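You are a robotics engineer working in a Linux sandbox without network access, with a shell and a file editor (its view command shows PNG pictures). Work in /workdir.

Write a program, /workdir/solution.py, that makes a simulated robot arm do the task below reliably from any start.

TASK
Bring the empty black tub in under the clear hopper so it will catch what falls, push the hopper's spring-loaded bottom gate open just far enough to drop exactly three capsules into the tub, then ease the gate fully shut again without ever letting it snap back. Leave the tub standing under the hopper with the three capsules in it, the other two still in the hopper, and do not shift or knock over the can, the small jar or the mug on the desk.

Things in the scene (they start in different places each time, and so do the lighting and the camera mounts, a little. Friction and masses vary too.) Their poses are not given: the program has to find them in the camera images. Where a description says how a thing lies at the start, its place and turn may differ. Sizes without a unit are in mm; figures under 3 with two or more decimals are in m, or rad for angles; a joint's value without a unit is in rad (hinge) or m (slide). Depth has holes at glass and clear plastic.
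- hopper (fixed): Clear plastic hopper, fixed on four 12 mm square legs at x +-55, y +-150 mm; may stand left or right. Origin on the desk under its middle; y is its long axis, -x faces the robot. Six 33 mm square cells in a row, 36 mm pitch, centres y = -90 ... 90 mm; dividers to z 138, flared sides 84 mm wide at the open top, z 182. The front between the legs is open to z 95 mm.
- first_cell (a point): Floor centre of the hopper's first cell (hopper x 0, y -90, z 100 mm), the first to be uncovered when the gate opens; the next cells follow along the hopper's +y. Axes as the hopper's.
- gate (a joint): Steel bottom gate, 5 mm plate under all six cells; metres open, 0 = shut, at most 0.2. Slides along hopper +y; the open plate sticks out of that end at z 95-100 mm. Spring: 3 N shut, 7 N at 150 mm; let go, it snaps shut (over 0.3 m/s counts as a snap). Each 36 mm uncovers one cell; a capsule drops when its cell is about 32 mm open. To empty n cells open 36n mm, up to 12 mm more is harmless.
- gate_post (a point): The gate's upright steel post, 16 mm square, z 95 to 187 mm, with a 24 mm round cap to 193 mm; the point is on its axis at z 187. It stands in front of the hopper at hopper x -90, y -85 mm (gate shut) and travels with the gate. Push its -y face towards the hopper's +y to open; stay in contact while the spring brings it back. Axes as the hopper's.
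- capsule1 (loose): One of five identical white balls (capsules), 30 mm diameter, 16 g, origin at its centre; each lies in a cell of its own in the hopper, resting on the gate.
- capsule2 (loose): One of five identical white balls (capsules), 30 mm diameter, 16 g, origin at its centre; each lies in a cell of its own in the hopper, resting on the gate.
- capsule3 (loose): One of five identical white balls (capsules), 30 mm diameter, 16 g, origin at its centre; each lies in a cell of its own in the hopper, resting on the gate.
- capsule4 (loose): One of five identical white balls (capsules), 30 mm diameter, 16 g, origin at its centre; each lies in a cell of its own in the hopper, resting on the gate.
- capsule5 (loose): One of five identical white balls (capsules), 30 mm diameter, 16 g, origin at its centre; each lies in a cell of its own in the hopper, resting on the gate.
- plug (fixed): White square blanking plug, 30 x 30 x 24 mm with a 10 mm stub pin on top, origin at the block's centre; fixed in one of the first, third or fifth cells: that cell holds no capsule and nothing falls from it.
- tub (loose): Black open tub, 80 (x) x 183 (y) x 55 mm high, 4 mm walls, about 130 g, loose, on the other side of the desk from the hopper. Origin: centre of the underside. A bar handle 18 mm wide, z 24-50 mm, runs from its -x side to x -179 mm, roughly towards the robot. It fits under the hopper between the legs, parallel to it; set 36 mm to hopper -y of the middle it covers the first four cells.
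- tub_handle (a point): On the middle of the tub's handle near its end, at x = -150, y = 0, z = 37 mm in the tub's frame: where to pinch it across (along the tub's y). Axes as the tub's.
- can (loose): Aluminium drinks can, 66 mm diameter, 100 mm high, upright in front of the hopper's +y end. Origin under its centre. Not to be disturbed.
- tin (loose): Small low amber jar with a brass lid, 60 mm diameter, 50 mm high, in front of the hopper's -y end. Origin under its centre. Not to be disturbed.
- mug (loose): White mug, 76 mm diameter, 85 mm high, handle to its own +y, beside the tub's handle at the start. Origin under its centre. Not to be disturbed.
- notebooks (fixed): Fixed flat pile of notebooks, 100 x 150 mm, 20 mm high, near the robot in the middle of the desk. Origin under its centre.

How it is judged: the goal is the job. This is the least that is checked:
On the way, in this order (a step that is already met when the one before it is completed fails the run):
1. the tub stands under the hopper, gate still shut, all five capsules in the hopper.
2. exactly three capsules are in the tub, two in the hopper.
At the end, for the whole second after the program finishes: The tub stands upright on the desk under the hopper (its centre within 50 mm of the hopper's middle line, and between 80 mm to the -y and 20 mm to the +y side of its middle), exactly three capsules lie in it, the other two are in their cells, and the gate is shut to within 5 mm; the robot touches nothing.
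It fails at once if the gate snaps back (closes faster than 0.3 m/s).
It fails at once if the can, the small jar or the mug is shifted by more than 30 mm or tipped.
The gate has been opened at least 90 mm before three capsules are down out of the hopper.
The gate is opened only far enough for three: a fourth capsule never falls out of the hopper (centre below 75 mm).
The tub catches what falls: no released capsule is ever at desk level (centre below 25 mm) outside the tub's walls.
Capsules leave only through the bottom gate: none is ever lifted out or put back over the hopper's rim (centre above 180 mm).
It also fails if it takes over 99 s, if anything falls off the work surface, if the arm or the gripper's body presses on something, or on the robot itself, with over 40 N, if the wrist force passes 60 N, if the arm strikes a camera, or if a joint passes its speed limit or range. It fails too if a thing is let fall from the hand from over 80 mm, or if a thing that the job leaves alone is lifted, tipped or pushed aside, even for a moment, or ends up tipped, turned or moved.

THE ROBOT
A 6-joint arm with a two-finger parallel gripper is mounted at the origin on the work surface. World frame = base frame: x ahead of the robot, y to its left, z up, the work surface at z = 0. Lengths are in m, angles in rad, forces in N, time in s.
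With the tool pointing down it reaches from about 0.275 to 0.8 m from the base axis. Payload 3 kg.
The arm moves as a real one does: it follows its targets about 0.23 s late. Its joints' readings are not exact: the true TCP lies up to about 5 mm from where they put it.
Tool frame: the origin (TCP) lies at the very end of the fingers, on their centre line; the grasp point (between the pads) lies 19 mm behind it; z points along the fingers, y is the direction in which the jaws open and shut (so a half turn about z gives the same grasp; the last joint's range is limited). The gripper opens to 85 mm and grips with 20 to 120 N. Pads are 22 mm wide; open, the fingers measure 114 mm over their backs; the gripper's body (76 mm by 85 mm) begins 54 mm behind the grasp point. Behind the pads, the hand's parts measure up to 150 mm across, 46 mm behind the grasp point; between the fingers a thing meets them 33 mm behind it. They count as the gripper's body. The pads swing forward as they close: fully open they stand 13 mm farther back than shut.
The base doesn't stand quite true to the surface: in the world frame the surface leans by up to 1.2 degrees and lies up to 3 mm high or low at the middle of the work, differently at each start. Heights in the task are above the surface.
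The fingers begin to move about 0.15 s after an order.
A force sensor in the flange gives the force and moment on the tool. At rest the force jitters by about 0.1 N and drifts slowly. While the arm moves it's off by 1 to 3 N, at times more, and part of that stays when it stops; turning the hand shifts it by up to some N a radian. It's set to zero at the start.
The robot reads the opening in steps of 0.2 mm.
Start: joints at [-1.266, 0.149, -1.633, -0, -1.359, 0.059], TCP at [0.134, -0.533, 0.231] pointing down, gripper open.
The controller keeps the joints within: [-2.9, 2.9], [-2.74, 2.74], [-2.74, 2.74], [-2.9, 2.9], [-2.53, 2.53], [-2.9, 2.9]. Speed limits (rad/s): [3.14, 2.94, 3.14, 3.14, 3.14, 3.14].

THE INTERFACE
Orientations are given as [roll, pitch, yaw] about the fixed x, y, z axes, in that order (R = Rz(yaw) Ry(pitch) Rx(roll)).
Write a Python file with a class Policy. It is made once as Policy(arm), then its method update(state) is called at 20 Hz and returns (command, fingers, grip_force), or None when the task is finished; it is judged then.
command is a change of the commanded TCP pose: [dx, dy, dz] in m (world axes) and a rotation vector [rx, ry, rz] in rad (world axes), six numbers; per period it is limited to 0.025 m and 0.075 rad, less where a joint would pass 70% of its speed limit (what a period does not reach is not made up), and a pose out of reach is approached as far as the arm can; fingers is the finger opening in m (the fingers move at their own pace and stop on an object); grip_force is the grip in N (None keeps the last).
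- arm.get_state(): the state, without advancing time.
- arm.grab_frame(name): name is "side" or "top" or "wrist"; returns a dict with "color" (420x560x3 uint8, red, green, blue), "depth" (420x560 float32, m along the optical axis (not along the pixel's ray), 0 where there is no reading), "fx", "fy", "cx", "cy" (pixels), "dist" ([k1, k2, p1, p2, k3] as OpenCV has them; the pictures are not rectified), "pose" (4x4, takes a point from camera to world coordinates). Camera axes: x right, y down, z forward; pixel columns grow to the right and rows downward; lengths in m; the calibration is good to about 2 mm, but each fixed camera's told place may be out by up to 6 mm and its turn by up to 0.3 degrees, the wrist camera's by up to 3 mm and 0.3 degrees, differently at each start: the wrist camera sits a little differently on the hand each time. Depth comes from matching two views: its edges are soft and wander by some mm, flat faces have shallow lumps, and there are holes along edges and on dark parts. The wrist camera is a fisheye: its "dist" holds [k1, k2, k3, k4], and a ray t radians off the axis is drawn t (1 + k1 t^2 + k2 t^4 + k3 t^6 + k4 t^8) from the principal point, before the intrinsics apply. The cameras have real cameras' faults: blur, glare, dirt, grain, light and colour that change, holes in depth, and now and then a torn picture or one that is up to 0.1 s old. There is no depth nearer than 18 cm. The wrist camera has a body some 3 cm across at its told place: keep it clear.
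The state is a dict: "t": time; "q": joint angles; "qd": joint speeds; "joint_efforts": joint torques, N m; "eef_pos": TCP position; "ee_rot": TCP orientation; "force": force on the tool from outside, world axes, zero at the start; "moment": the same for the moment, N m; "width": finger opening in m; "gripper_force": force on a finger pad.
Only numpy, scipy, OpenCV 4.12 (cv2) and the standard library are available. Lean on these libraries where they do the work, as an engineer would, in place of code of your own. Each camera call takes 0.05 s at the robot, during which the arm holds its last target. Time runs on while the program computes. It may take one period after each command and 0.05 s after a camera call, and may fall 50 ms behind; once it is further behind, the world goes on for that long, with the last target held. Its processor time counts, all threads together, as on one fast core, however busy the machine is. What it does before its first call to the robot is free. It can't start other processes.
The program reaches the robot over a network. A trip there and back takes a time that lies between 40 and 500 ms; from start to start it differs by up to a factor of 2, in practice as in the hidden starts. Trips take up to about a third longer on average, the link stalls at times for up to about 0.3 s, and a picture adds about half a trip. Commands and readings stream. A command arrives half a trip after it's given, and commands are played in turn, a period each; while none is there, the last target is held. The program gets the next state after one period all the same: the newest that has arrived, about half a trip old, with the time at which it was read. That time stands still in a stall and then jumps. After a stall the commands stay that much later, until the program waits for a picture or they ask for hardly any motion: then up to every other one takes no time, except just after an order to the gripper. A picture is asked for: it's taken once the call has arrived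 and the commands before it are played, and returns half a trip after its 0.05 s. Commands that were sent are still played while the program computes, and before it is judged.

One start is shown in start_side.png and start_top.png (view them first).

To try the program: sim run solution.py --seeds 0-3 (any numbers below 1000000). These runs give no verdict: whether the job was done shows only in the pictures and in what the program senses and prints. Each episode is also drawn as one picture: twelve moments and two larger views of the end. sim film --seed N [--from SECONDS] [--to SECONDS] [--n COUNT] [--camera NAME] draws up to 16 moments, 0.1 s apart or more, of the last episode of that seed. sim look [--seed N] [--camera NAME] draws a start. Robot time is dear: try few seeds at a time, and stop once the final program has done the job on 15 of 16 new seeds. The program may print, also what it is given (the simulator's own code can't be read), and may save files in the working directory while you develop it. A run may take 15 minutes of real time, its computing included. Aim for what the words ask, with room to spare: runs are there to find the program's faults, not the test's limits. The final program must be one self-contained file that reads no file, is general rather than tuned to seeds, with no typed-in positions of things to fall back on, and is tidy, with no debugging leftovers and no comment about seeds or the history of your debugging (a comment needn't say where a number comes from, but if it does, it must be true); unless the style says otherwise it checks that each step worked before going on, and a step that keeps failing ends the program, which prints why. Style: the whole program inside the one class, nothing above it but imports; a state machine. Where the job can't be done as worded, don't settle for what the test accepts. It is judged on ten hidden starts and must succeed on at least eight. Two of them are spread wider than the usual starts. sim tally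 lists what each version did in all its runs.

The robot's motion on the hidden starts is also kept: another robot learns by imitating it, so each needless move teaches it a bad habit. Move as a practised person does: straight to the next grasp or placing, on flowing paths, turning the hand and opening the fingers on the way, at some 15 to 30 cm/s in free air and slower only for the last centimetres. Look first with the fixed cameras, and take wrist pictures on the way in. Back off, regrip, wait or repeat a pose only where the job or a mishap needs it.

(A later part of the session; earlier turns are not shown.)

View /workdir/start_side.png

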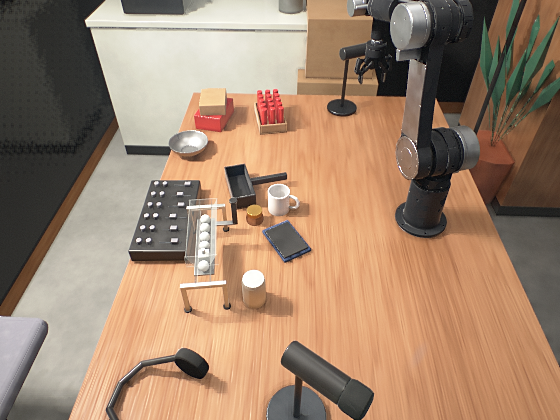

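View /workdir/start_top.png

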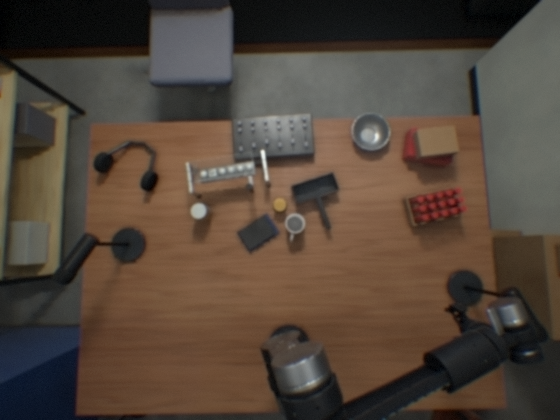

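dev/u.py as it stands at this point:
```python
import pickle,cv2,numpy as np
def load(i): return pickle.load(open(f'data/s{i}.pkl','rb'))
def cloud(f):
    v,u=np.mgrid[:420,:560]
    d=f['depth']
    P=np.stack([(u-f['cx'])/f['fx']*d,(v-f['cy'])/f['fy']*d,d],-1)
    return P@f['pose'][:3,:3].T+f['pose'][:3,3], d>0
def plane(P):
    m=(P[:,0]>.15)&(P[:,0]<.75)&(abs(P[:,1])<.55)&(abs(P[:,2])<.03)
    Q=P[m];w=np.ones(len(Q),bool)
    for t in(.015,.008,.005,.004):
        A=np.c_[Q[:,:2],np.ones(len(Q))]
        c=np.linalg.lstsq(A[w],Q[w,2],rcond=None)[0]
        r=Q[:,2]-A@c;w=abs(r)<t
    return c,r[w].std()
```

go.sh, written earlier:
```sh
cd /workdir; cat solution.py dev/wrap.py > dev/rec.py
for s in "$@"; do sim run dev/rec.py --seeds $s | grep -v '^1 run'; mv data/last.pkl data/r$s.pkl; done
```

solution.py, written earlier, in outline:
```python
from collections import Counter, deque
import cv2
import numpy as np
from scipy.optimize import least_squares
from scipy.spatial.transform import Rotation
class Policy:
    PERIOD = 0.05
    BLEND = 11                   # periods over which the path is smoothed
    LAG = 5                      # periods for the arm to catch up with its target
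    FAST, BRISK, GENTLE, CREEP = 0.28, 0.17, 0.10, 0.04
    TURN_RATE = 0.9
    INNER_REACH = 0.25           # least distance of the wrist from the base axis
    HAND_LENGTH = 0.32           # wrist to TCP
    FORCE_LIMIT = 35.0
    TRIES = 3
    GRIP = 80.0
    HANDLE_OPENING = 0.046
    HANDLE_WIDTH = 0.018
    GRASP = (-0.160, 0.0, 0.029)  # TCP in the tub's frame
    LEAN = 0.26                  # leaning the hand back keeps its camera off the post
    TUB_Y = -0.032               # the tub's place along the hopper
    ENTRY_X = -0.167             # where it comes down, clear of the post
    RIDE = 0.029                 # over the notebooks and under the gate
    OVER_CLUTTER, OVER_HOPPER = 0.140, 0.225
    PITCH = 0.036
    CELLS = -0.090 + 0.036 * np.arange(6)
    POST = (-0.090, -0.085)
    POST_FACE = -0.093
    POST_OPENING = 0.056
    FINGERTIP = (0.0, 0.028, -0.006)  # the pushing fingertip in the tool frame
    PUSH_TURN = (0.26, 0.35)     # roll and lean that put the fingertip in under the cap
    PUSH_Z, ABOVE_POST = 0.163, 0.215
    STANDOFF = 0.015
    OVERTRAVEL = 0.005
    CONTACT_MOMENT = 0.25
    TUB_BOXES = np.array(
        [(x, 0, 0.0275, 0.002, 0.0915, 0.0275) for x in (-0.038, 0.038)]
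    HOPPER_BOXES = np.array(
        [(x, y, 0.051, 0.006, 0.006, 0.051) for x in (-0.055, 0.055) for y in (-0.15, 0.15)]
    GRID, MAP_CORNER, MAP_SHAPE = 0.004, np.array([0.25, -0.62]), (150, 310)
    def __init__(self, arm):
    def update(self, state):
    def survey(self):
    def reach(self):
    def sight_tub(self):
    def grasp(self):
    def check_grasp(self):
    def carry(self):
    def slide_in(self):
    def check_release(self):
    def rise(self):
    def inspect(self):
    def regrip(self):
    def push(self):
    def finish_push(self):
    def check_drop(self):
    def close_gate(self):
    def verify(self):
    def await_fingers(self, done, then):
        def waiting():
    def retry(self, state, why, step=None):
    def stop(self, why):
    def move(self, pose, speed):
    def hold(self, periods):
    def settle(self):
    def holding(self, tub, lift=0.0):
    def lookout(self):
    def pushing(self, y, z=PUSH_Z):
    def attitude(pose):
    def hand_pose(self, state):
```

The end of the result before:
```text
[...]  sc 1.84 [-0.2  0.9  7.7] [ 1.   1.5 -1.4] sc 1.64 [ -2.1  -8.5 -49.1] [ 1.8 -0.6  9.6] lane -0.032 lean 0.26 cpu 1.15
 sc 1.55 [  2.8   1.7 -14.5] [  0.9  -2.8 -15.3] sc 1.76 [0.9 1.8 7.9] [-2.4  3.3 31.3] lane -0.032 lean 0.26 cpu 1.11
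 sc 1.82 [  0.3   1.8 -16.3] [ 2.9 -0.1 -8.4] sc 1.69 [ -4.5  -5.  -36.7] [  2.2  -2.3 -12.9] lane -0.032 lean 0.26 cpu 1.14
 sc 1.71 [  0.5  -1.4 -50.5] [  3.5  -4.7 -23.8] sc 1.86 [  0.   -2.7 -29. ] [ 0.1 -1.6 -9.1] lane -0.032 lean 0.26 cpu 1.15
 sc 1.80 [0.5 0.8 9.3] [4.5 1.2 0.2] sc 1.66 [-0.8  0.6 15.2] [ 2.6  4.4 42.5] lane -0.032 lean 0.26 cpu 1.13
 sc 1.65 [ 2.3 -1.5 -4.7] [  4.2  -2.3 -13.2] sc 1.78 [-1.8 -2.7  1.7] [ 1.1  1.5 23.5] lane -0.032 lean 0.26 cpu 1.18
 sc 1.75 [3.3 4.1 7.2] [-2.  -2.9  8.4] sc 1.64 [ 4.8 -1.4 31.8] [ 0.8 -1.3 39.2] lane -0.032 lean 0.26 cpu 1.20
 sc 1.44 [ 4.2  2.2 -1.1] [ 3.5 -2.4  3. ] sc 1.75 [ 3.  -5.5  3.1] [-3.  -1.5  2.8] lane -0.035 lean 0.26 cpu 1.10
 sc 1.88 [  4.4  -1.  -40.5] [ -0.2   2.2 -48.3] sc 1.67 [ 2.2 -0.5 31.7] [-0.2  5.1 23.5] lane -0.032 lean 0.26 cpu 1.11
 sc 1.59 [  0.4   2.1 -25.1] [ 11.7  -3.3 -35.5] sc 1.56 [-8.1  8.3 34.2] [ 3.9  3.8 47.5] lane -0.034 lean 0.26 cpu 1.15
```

```bash
cd /workdir; bash dev/go.sh 0 1
```

```text
seed 0: ran (22.6 s, 0.82 s of it while the program computed)
  peaks (forces smoothed over 0.04 s; joint_speed as a share of its limit): {'wrist_N': 7.47, 'joint_speed': 0.28}
  printed:
    0.0 survey cpu 0.81 hop [668.8, 226.7, 3.3, -240.2] tub [647.8, -278.8, 3.1, 10.1] lane -0.032 lean 0.26
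    3.4 sight_tub cpu 0.07 dtub [-1.2, -1.7, 5.7, 2.5]
    5.3 check_grasp cpu 0.00 w 0.0167
    9.4 slide_in cpu 0.00 w 0.0161
      cells ccpccc
    13.4 inspect cpu 0.09 dhop [-1.5, 4.6, -1.9] 18.1 tub in hop [2.9, -36.4, -0.2] -19.8 [0, 1, 3]
    16.6 finish_push cpu 0.00 contact-vision 0.0
      cells nnnncc
    17.5 check_drop cpu 0.01 travel 150.7
      cells nnpncc
    Done: three capsules dropped, two left in the hopper, gate shut.
seed 0 drawn, picture: /workdir/pics/film_15_0.png
seed 1: ran (22.19 s, 0.85 s of it while the program computed)
  peaks (forces smoothed over 0.04 s; joint_speed as a share of its limit): {'wrist_N': 6.89, 'joint_speed': 0.49}
  printed:
    0.0 survey cpu 0.75 hop [600.2, -182.1, 6.1, 221.5] tub [604.3, 140.5, 6.1, -64.3] lane -0.032 lean 0.26
    4.5 sight_tub cpu 0.07 dtub [0.8, 3.2, 6.6, 12.2]
    6.3 check_grasp cpu 0.00 w 0.0189
    9.6 slide_in cpu 0.00 w 0.0161
      cells ccccpc
    13.6 inspect cpu 0.09 dhop [2.9, -0.0, 0.8] 22.3 tub in hop [-2.7, -32.2, 0.3] -30.0 [0, 1, 2]
    16.6 finish_push cpu 0.00 contact-vision -1.4
      cells nnncpc
    17.5 check_drop cpu 0.01 travel 112.6
      cells nnncpc
    Done: three capsules dropped, two left in the hopper, gate shut.
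seed 1 drawn, picture: /workdir/pics/film_16_1.png
```

View /workdir/pics/film_15_0.png

```bash
cd /workdir; cat > dev/show.py <<'E'
import sys,pickle,cv2,numpy as np
rows=[]
for s in sys.argv[1:]:
    d=pickle.load(open(f'data/r{s}.pkl','rb'));ims=[f['color'][...,::-1] for st,n,f,_ in d['frames'] if n=='wrist'][-4:]
    ims+=[ims[0]*0]*(4-len(ims));rows.append(np.hstack(ims))
cv2.imwrite('pics/w.png',np.vstack(rows))
E
python3 dev/show.py 0 1; sim film --seed 0 --from 5 --to 12 --n 12 --camera side; sim tally
```

View /workdir/pics/w.png

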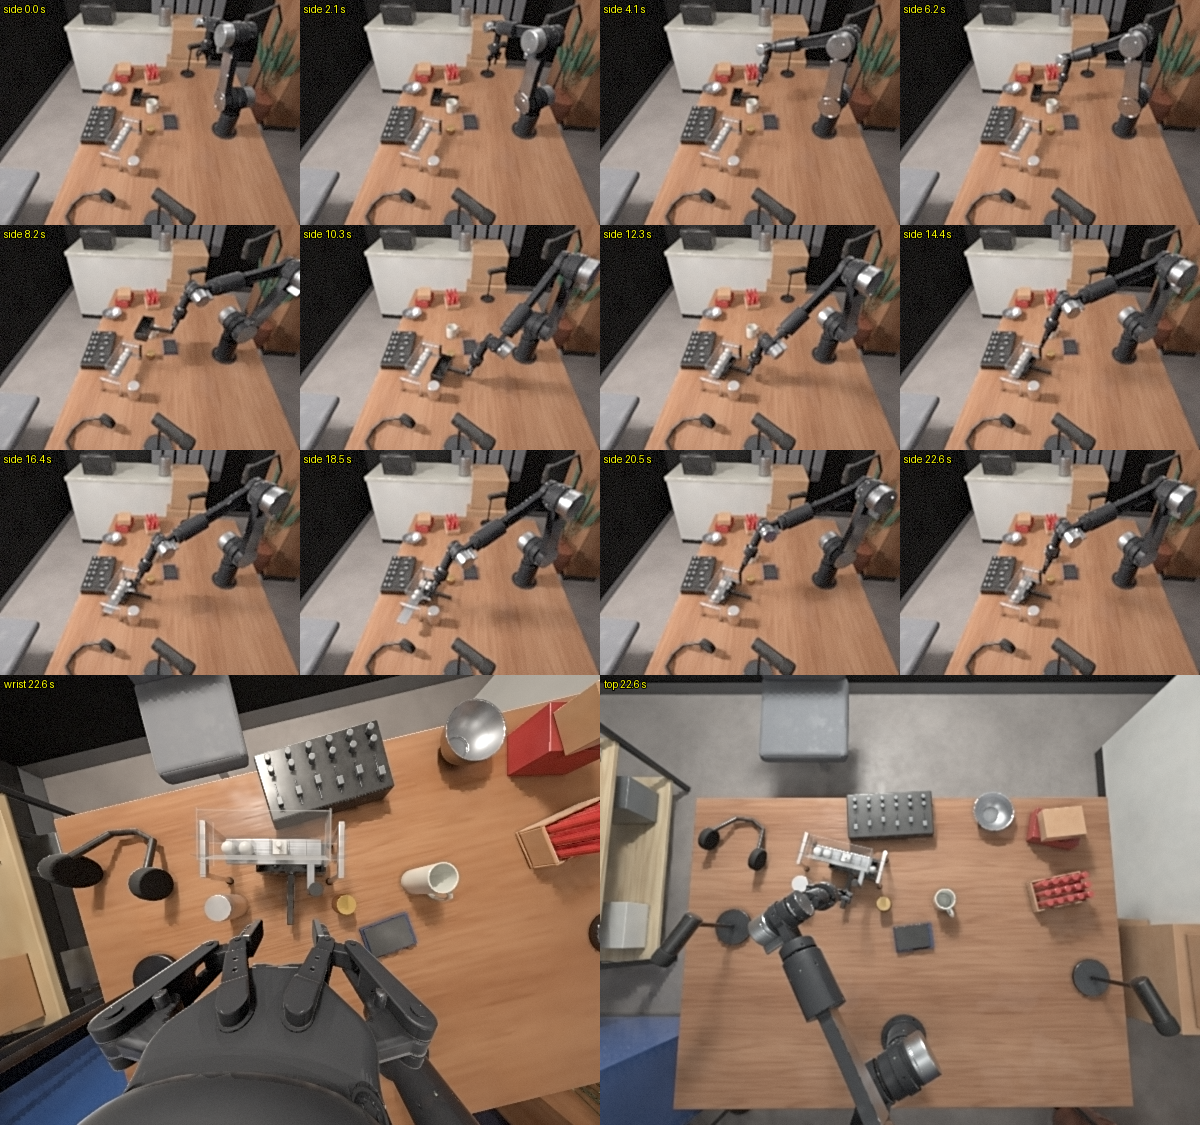

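```text
picture: /workdir/pics/part_0_0.png
version 1, dev/cap.py: 1 runs, on seeds 0; peak wrist force 0 N, highest fall 0 mm, largest shift of a thing to be left alone 0 mm
version 2, dev/cap.py: 12 runs, on seeds 0-11; peak wrist force 0 N, highest fall 0 mm, largest shift of a thing to be left alone 0 mm
version 3, dev/explore.py: 1 runs, on seeds 1; peak wrist force 6 N, highest fall 0 mm, largest shift of a thing to be left alone 0 mm
version 4, dev/rec.py: 2 runs, on seeds 0-1; peak wrist force 8 N, highest fall 72 mm, largest shift of a thing to be left alone 0 mm
The program as it stands hasn't run.
```

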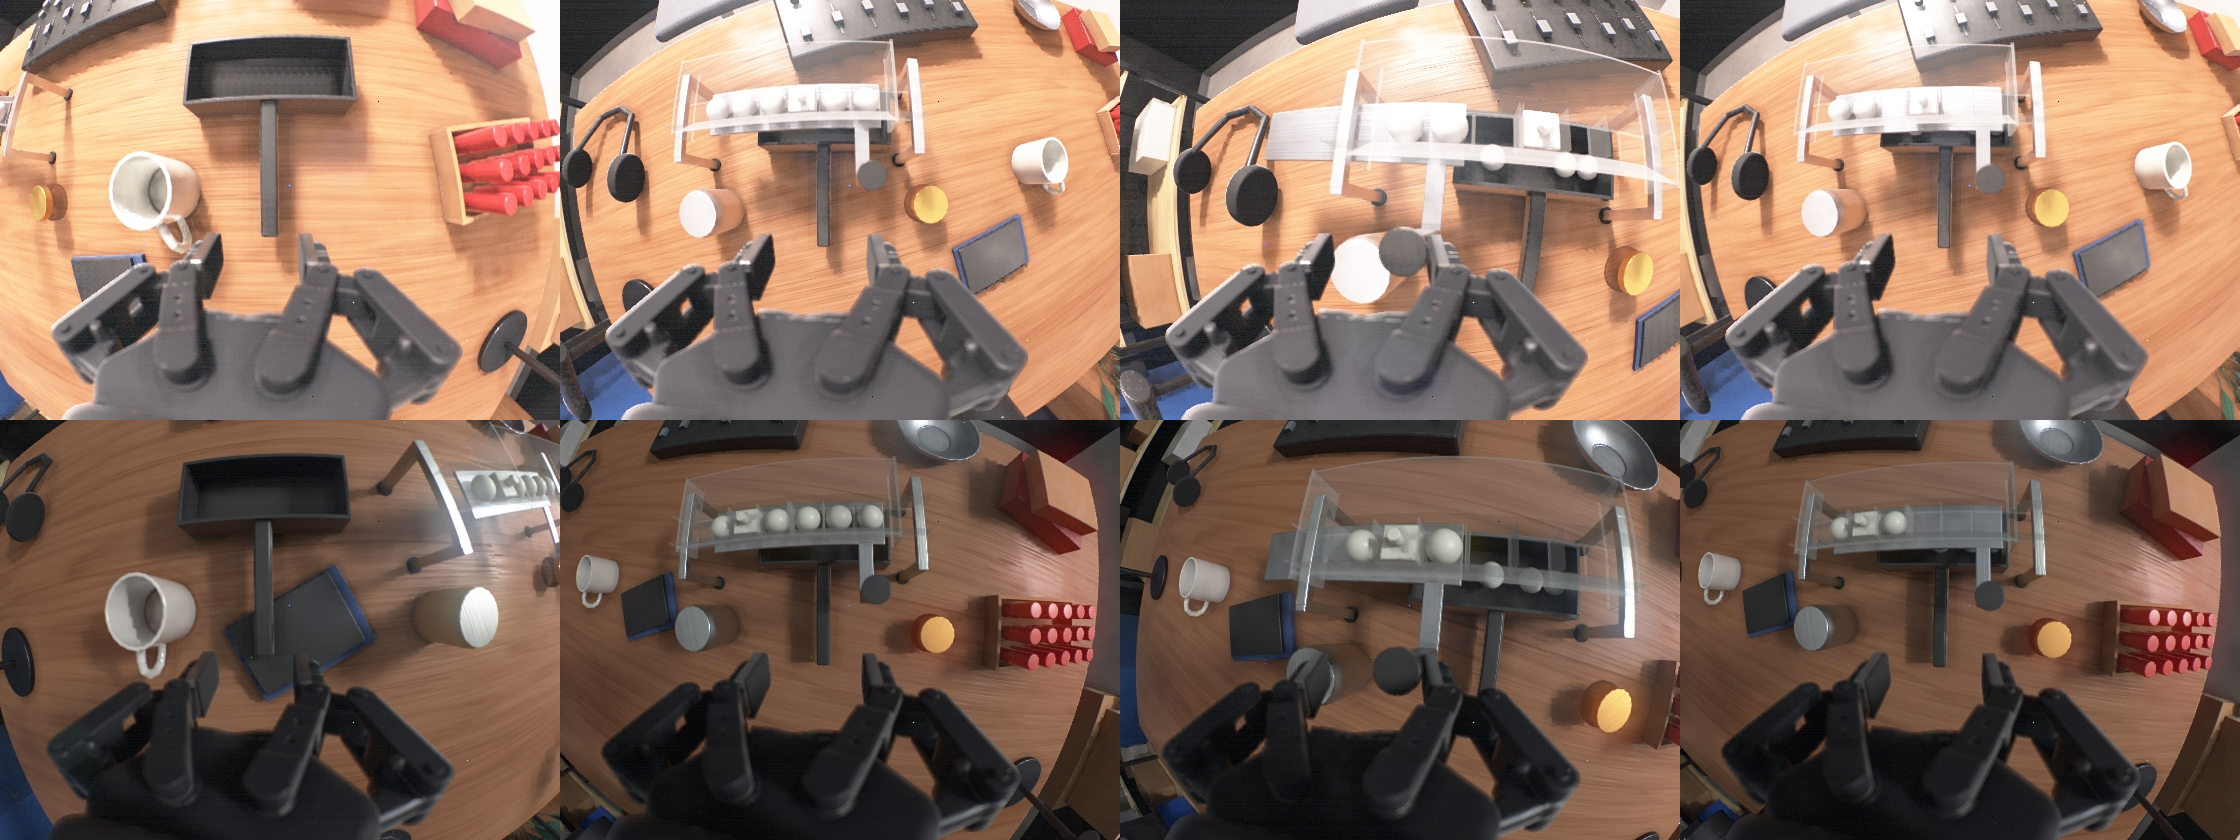

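View /workdir/pics/part_0_0.png

```bash
cd /workdir; cat solution.py dev/wrap.py > dev/tubonly.py; cat >> dev/tubonly.py <<'E'
    def push(s): return None
    def carry(s):
        Base.carry(s); s.settle(); return s.peek
    def peek(s):
        s.arm.grab_frame('wrist'); return s.slide_in
E
sim run dev/tubonly.py --seeds 5; mv data/last.pkl data/t5.pkl; sim tally | tail -3
cat > dev/v.py <<'E'
import sys;sys.path[:0]=['/workdir','/workdir/dev']
from u import *
import solution
from scipy.spatial.transform import Rotation as Ro
np.set_printoptions(precision=2,suppress=True,linewidth=200)
d=pickle.load(open('data/t5.pkl','rb'))
p=solution.Policy(None);p.desk=Ro.from_rotvec(d['desk'])
for st,c,n in d['log'][100:290:4]:
    print('%.2f'%st['t'],n,p.hand_pose(st)[:3]*1e3,st['force'],Ro.from_euler('xyz',st['ee_rot']).inv().apply(st['moment']),st['width'],st['q'][1:3])
E
python3 dev/v.py; cp data/t5.pkl data/rt5.pkl; python3 dev/show.py t5
```

View /workdir/pics/w.png

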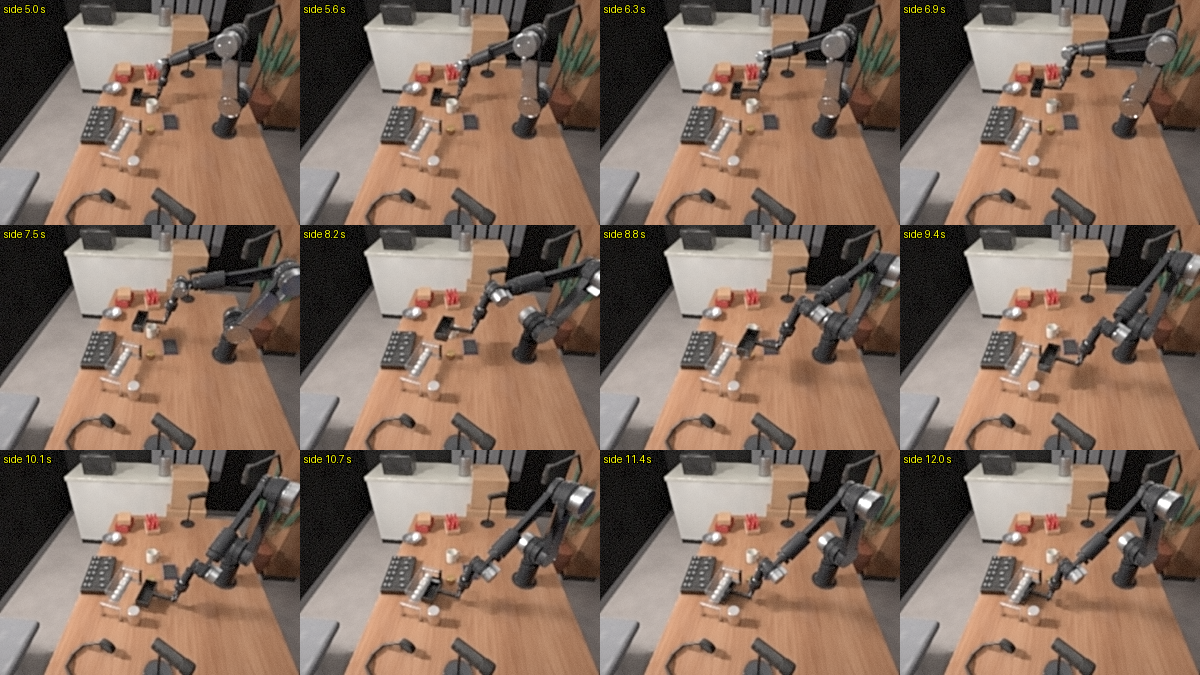

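```text
seed 5: ran (17.0 s, 0.91 s of it while the program computed)
  peaks (forces smoothed over 0.04 s; joint_speed as a share of its limit): {'wrist_N': 4.4, 'joint_speed': 0.27}
  printed:
    0.0 survey cpu 0.78 hop [657.2, -109.2, -2.5, -115.4] tub [640.2, 296.4, -2.3, -155.0] lane -0.032 lean 0.26
    5.2 sight_tub cpu 0.12 dtub [3.9, 3.4, 3.5, 16.6]
    7.2 check_grasp cpu 0.00 w 0.0163
    11.1 slide_in cpu 0.00 w 0.0163
      cells ccpccc
    15.3 inspect cpu 0.09 dhop [1.1, -0.2, 1.4] 25.5 tub in hop [-2.8, -33.7, 0.1] -36.1 [0, 1, 3]
seed 5 drawn, picture: /workdir/pics/film_17_5.png
1 run
version 4, dev/rec.py: 2 runs, on seeds 0-1; peak wrist force 8 N, highest fall 72 mm, largest shift of a thing to be left alone 0 mm
version 5, dev/tubonly.py: 1 runs, on seeds 5; peak wrist force 4 N, highest fall 0 mm, largest shift of a thing to be left alone 0 mm
The program as it stands hasn't run.
6.52 waiting [486.25 324.76  68.96] [-2.5  -2.59 -0.98] [-0.15 -0.33 -0.15] 0.046004 [ 0.24 -1.91]
6.72 waiting [485.31 323.73  44.31] [-3.09 -3.01 -0.64] [-0.19 -0.31 -0.15] 0.046004 [ 0.28 -1.92]
6.92 waiting [484.87 323.32  33.93] [-2.72 -2.38 -1.43] [-0.18 -0.32 -0.13] 0.046004 [ 0.3  -1.93]
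7.10 waiting [484.9  323.34  31.83] [-2.55 -2.39 -0.97] [-0.18 -0.33 -0.15] 0.021412 [ 0.3  -1.93]
7.32 peek [485.83 322.38  31.46] [-3.56 -1.94  1.19] [-0.04 -0.17 -0.24] 0.016324 [ 0.3  -1.93]
7.52 peek [486.05 322.03  31.36] [-3.37 -1.76  1.  ] [ 0.02 -0.1  -0.22] 0.016324 [ 0.3  -1.93]
7.71 peek [485.53 321.03  31.88] [-2.62 -2.32 -0.71] [ 0.09 -0.15 -0.17] 0.016324 [ 0.3  -1.93]
7.92 peek [482.22 317.07  55.03] [-2.03 -2.61 -3.07] [-0.19 -0.56 -0.16] 0.016324 [ 0.26 -1.92]
8.10 peek [483.88 317.9   97.38] [-2.59 -1.76 -2.59] [-0.14 -0.52 -0.16] 0.016324 [ 0.2 -1.9]
8.31 peek [481.86 307.9  144.39] [-2.57 -2.17 -1.21] [-0.16 -0.5  -0.13] 0.016324 [ 0.11 -1.89]
8.52 peek [474.36 284.86 164.31] [-2.44 -0.96 -1.92] [-0.07 -0.45 -0.14] 0.016324 [ 0.04 -1.92]
8.71 peek [455.28 231.45 170.  ] [-0.91 -2.27 -2.22] [-0.13 -0.49 -0.14] 0.016324 [-0.09 -2.03]
8.92 peek [430.31 160.93 172.9 ] [-2.41 -1.69 -1.85] [-0.15 -0.53 -0.12] 0.016324 [-0.25 -2.17]
9.12 peek [407.44  97.98 181.3 ] [-3.31 -1.51 -1.04] [-0.13 -0.54 -0.12] 0.016324 [-0.4  -2.26]
9.28 peek [392.77  57.76 197.07] [-3.4  -2.75 -2.19] [-0.19 -0.54 -0.14] 0.016324 [-0.49 -2.29]
9.51 peek [375.25  13.97 221.48] [-2.79 -2.66 -1.6 ] [-0.15 -0.49 -0.15] 0.016324 [-0.58 -2.29]
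9.72 peek [358.34 -27.95 238.25] [-1.7  -1.69 -1.68] [-0.15 -0.47 -0.15] 0.016324 [-0.64 -2.29]
9.92 peek [345.78 -68.79 241.77] [-1.77 -2.33 -0.74] [-0.22 -0.36 -0.11] 0.016324 [-0.67 -2.3 ]
10.11 peek [335.33 -91.86 220.34] [-1.83 -2.51 -1.5 ] [-0.2  -0.47 -0.11] 0.016324 [-0.67 -2.34]
10.30 peek [333.26 -99.26 192.6 ] [-2.74 -2.79 -2.38] [-0.21 -0.49 -0.13] 0.016324 [-0.66 -2.39]
10.51 peek [ 333.06 -100.84  157.66] [-3.01 -2.22 -1.53] [-0.14 -0.49 -0.12] 0.016324 [-0.63 -2.44]
10.71 peek [ 333.35 -101.53  123.8 ] [-2.86 -2.28 -1.38] [-0.19 -0.5  -0.14] 0.016324 [-0.59 -2.49]
10.91 peek [ 333.31 -102.16   91.59] [-3.73 -2.79 -2.17] [-0.19 -0.53 -0.16] 0.016324 [-0.53 -2.53]
11.32 waiting [ 332.36 -102.08   62.21] [-2.02 -2.28 -1.99] [-0.17 -0.47 -0.13] 0.016324 [-0.47 -2.55]
11.53 waiting [ 332.61 -101.1    60.42] [-2.94 -2.35 -2.15] [-0.18 -0.52 -0.15] 0.016324 [-0.47 -2.55]
11.72 waiting [ 332.3  -100.     57.26] [-3.87 -2.38 -1.94] [-0.16 -0.6  -0.17] 0.016324 [-0.45 -2.55]
11.92 waiting [ 346.44 -101.38   57.71] [-2.89 -3.14 -1.43] [-0.18 -0.51 -0.15] 0.016324 [-0.4  -2.52]
12.12 waiting [ 374.94 -104.38   58.18] [-2.31 -2.28 -1.39] [-0.17 -0.54 -0.15] 0.016324 [-0.3  -2.45]
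12.32 waiting [ 406.47 -107.58   58.02] [-3.33 -2.41 -1.35] [-0.22 -0.51 -0.16] 0.016324 [-0.19 -2.37]
12.52 waiting [ 436.63 -110.62   57.19] [-3.18 -3.08 -1.75] [-0.18 -0.53 -0.17] 0.016324 [-0.1  -2.29]
12.72 waiting [ 463.81 -113.46   52.61] [-2.41 -2.33 -1.25] [-0.17 -0.51 -0.15] 0.016324 [-0.02 -2.22]
12.92 waiting [ 481.72 -115.52   44.83] [-2.79 -2.58 -1.84] [-0.16 -0.51 -0.15] 0.016324 [ 0.04 -2.18]
13.12 waiting [ 493.81 -118.19   37.38] [-2.91 -2.7  -2.61] [-0.23 -0.5  -0.18] 0.016324 [ 0.09 -2.15]
13.32 waiting [ 497.62 -119.12   32.75] [-2.64 -2.54  0.46] [-0.41 -0.07 -0.17] 0.016324 [ 0.11 -2.14]
13.53 waiting [ 498.93 -119.5    31.66] [-4.26 -2.45  3.39] [-0.57  0.13 -0.21] 0.016324 [ 0.11 -2.14]
13.72 inspect [ 498.61 -119.46   30.8 ] [-2.9  -2.33 -0.83] [-0.21 -0.32 -0.16] 0.043248 [ 0.11 -2.14]
13.92 inspect [ 498.55 -119.44   30.69] [-2.59 -2.47 -0.98] [-0.2  -0.31 -0.14] 0.046004 [ 0.11 -2.14]
14.12 inspect [ 498.53 -119.44   30.67] [-2.55 -2.82 -1.19] [-0.21 -0.29 -0.15] 0.046004 [ 0.11 -2.14]
14.32 inspect [ 497.08 -118.98   43.1 ] [-2.7  -2.94 -1.44] [-0.22 -0.35 -0.17] 0.046004 [ 0.09 -2.14]
14.53 inspect [ 499.1  -118.48   81.46] [-2.84 -2.55 -0.86] [-0.2  -0.33 -0.17] 0.046004 [ 0.02 -2.11]
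14.72 inspect [ 500.89 -117.72  130.17] [-2.17 -1.58 -0.17] [-0.17 -0.32 -0.15] 0.055968000000000004 [-0.05 -2.07]
14.92 inspect [ 507.38 -119.    180.26] [-2.23 -2.51 -0.95] [-0.2  -0.33 -0.16] 0.055968000000000004 [-0.09 -2.  ]
15.12 inspect [ 518.1  -125.97  224.89] [-2.69 -3.14 -0.5 ] [-0.23 -0.31 -0.16] 0.055968000000000004 [-0.1  -1.92]
```

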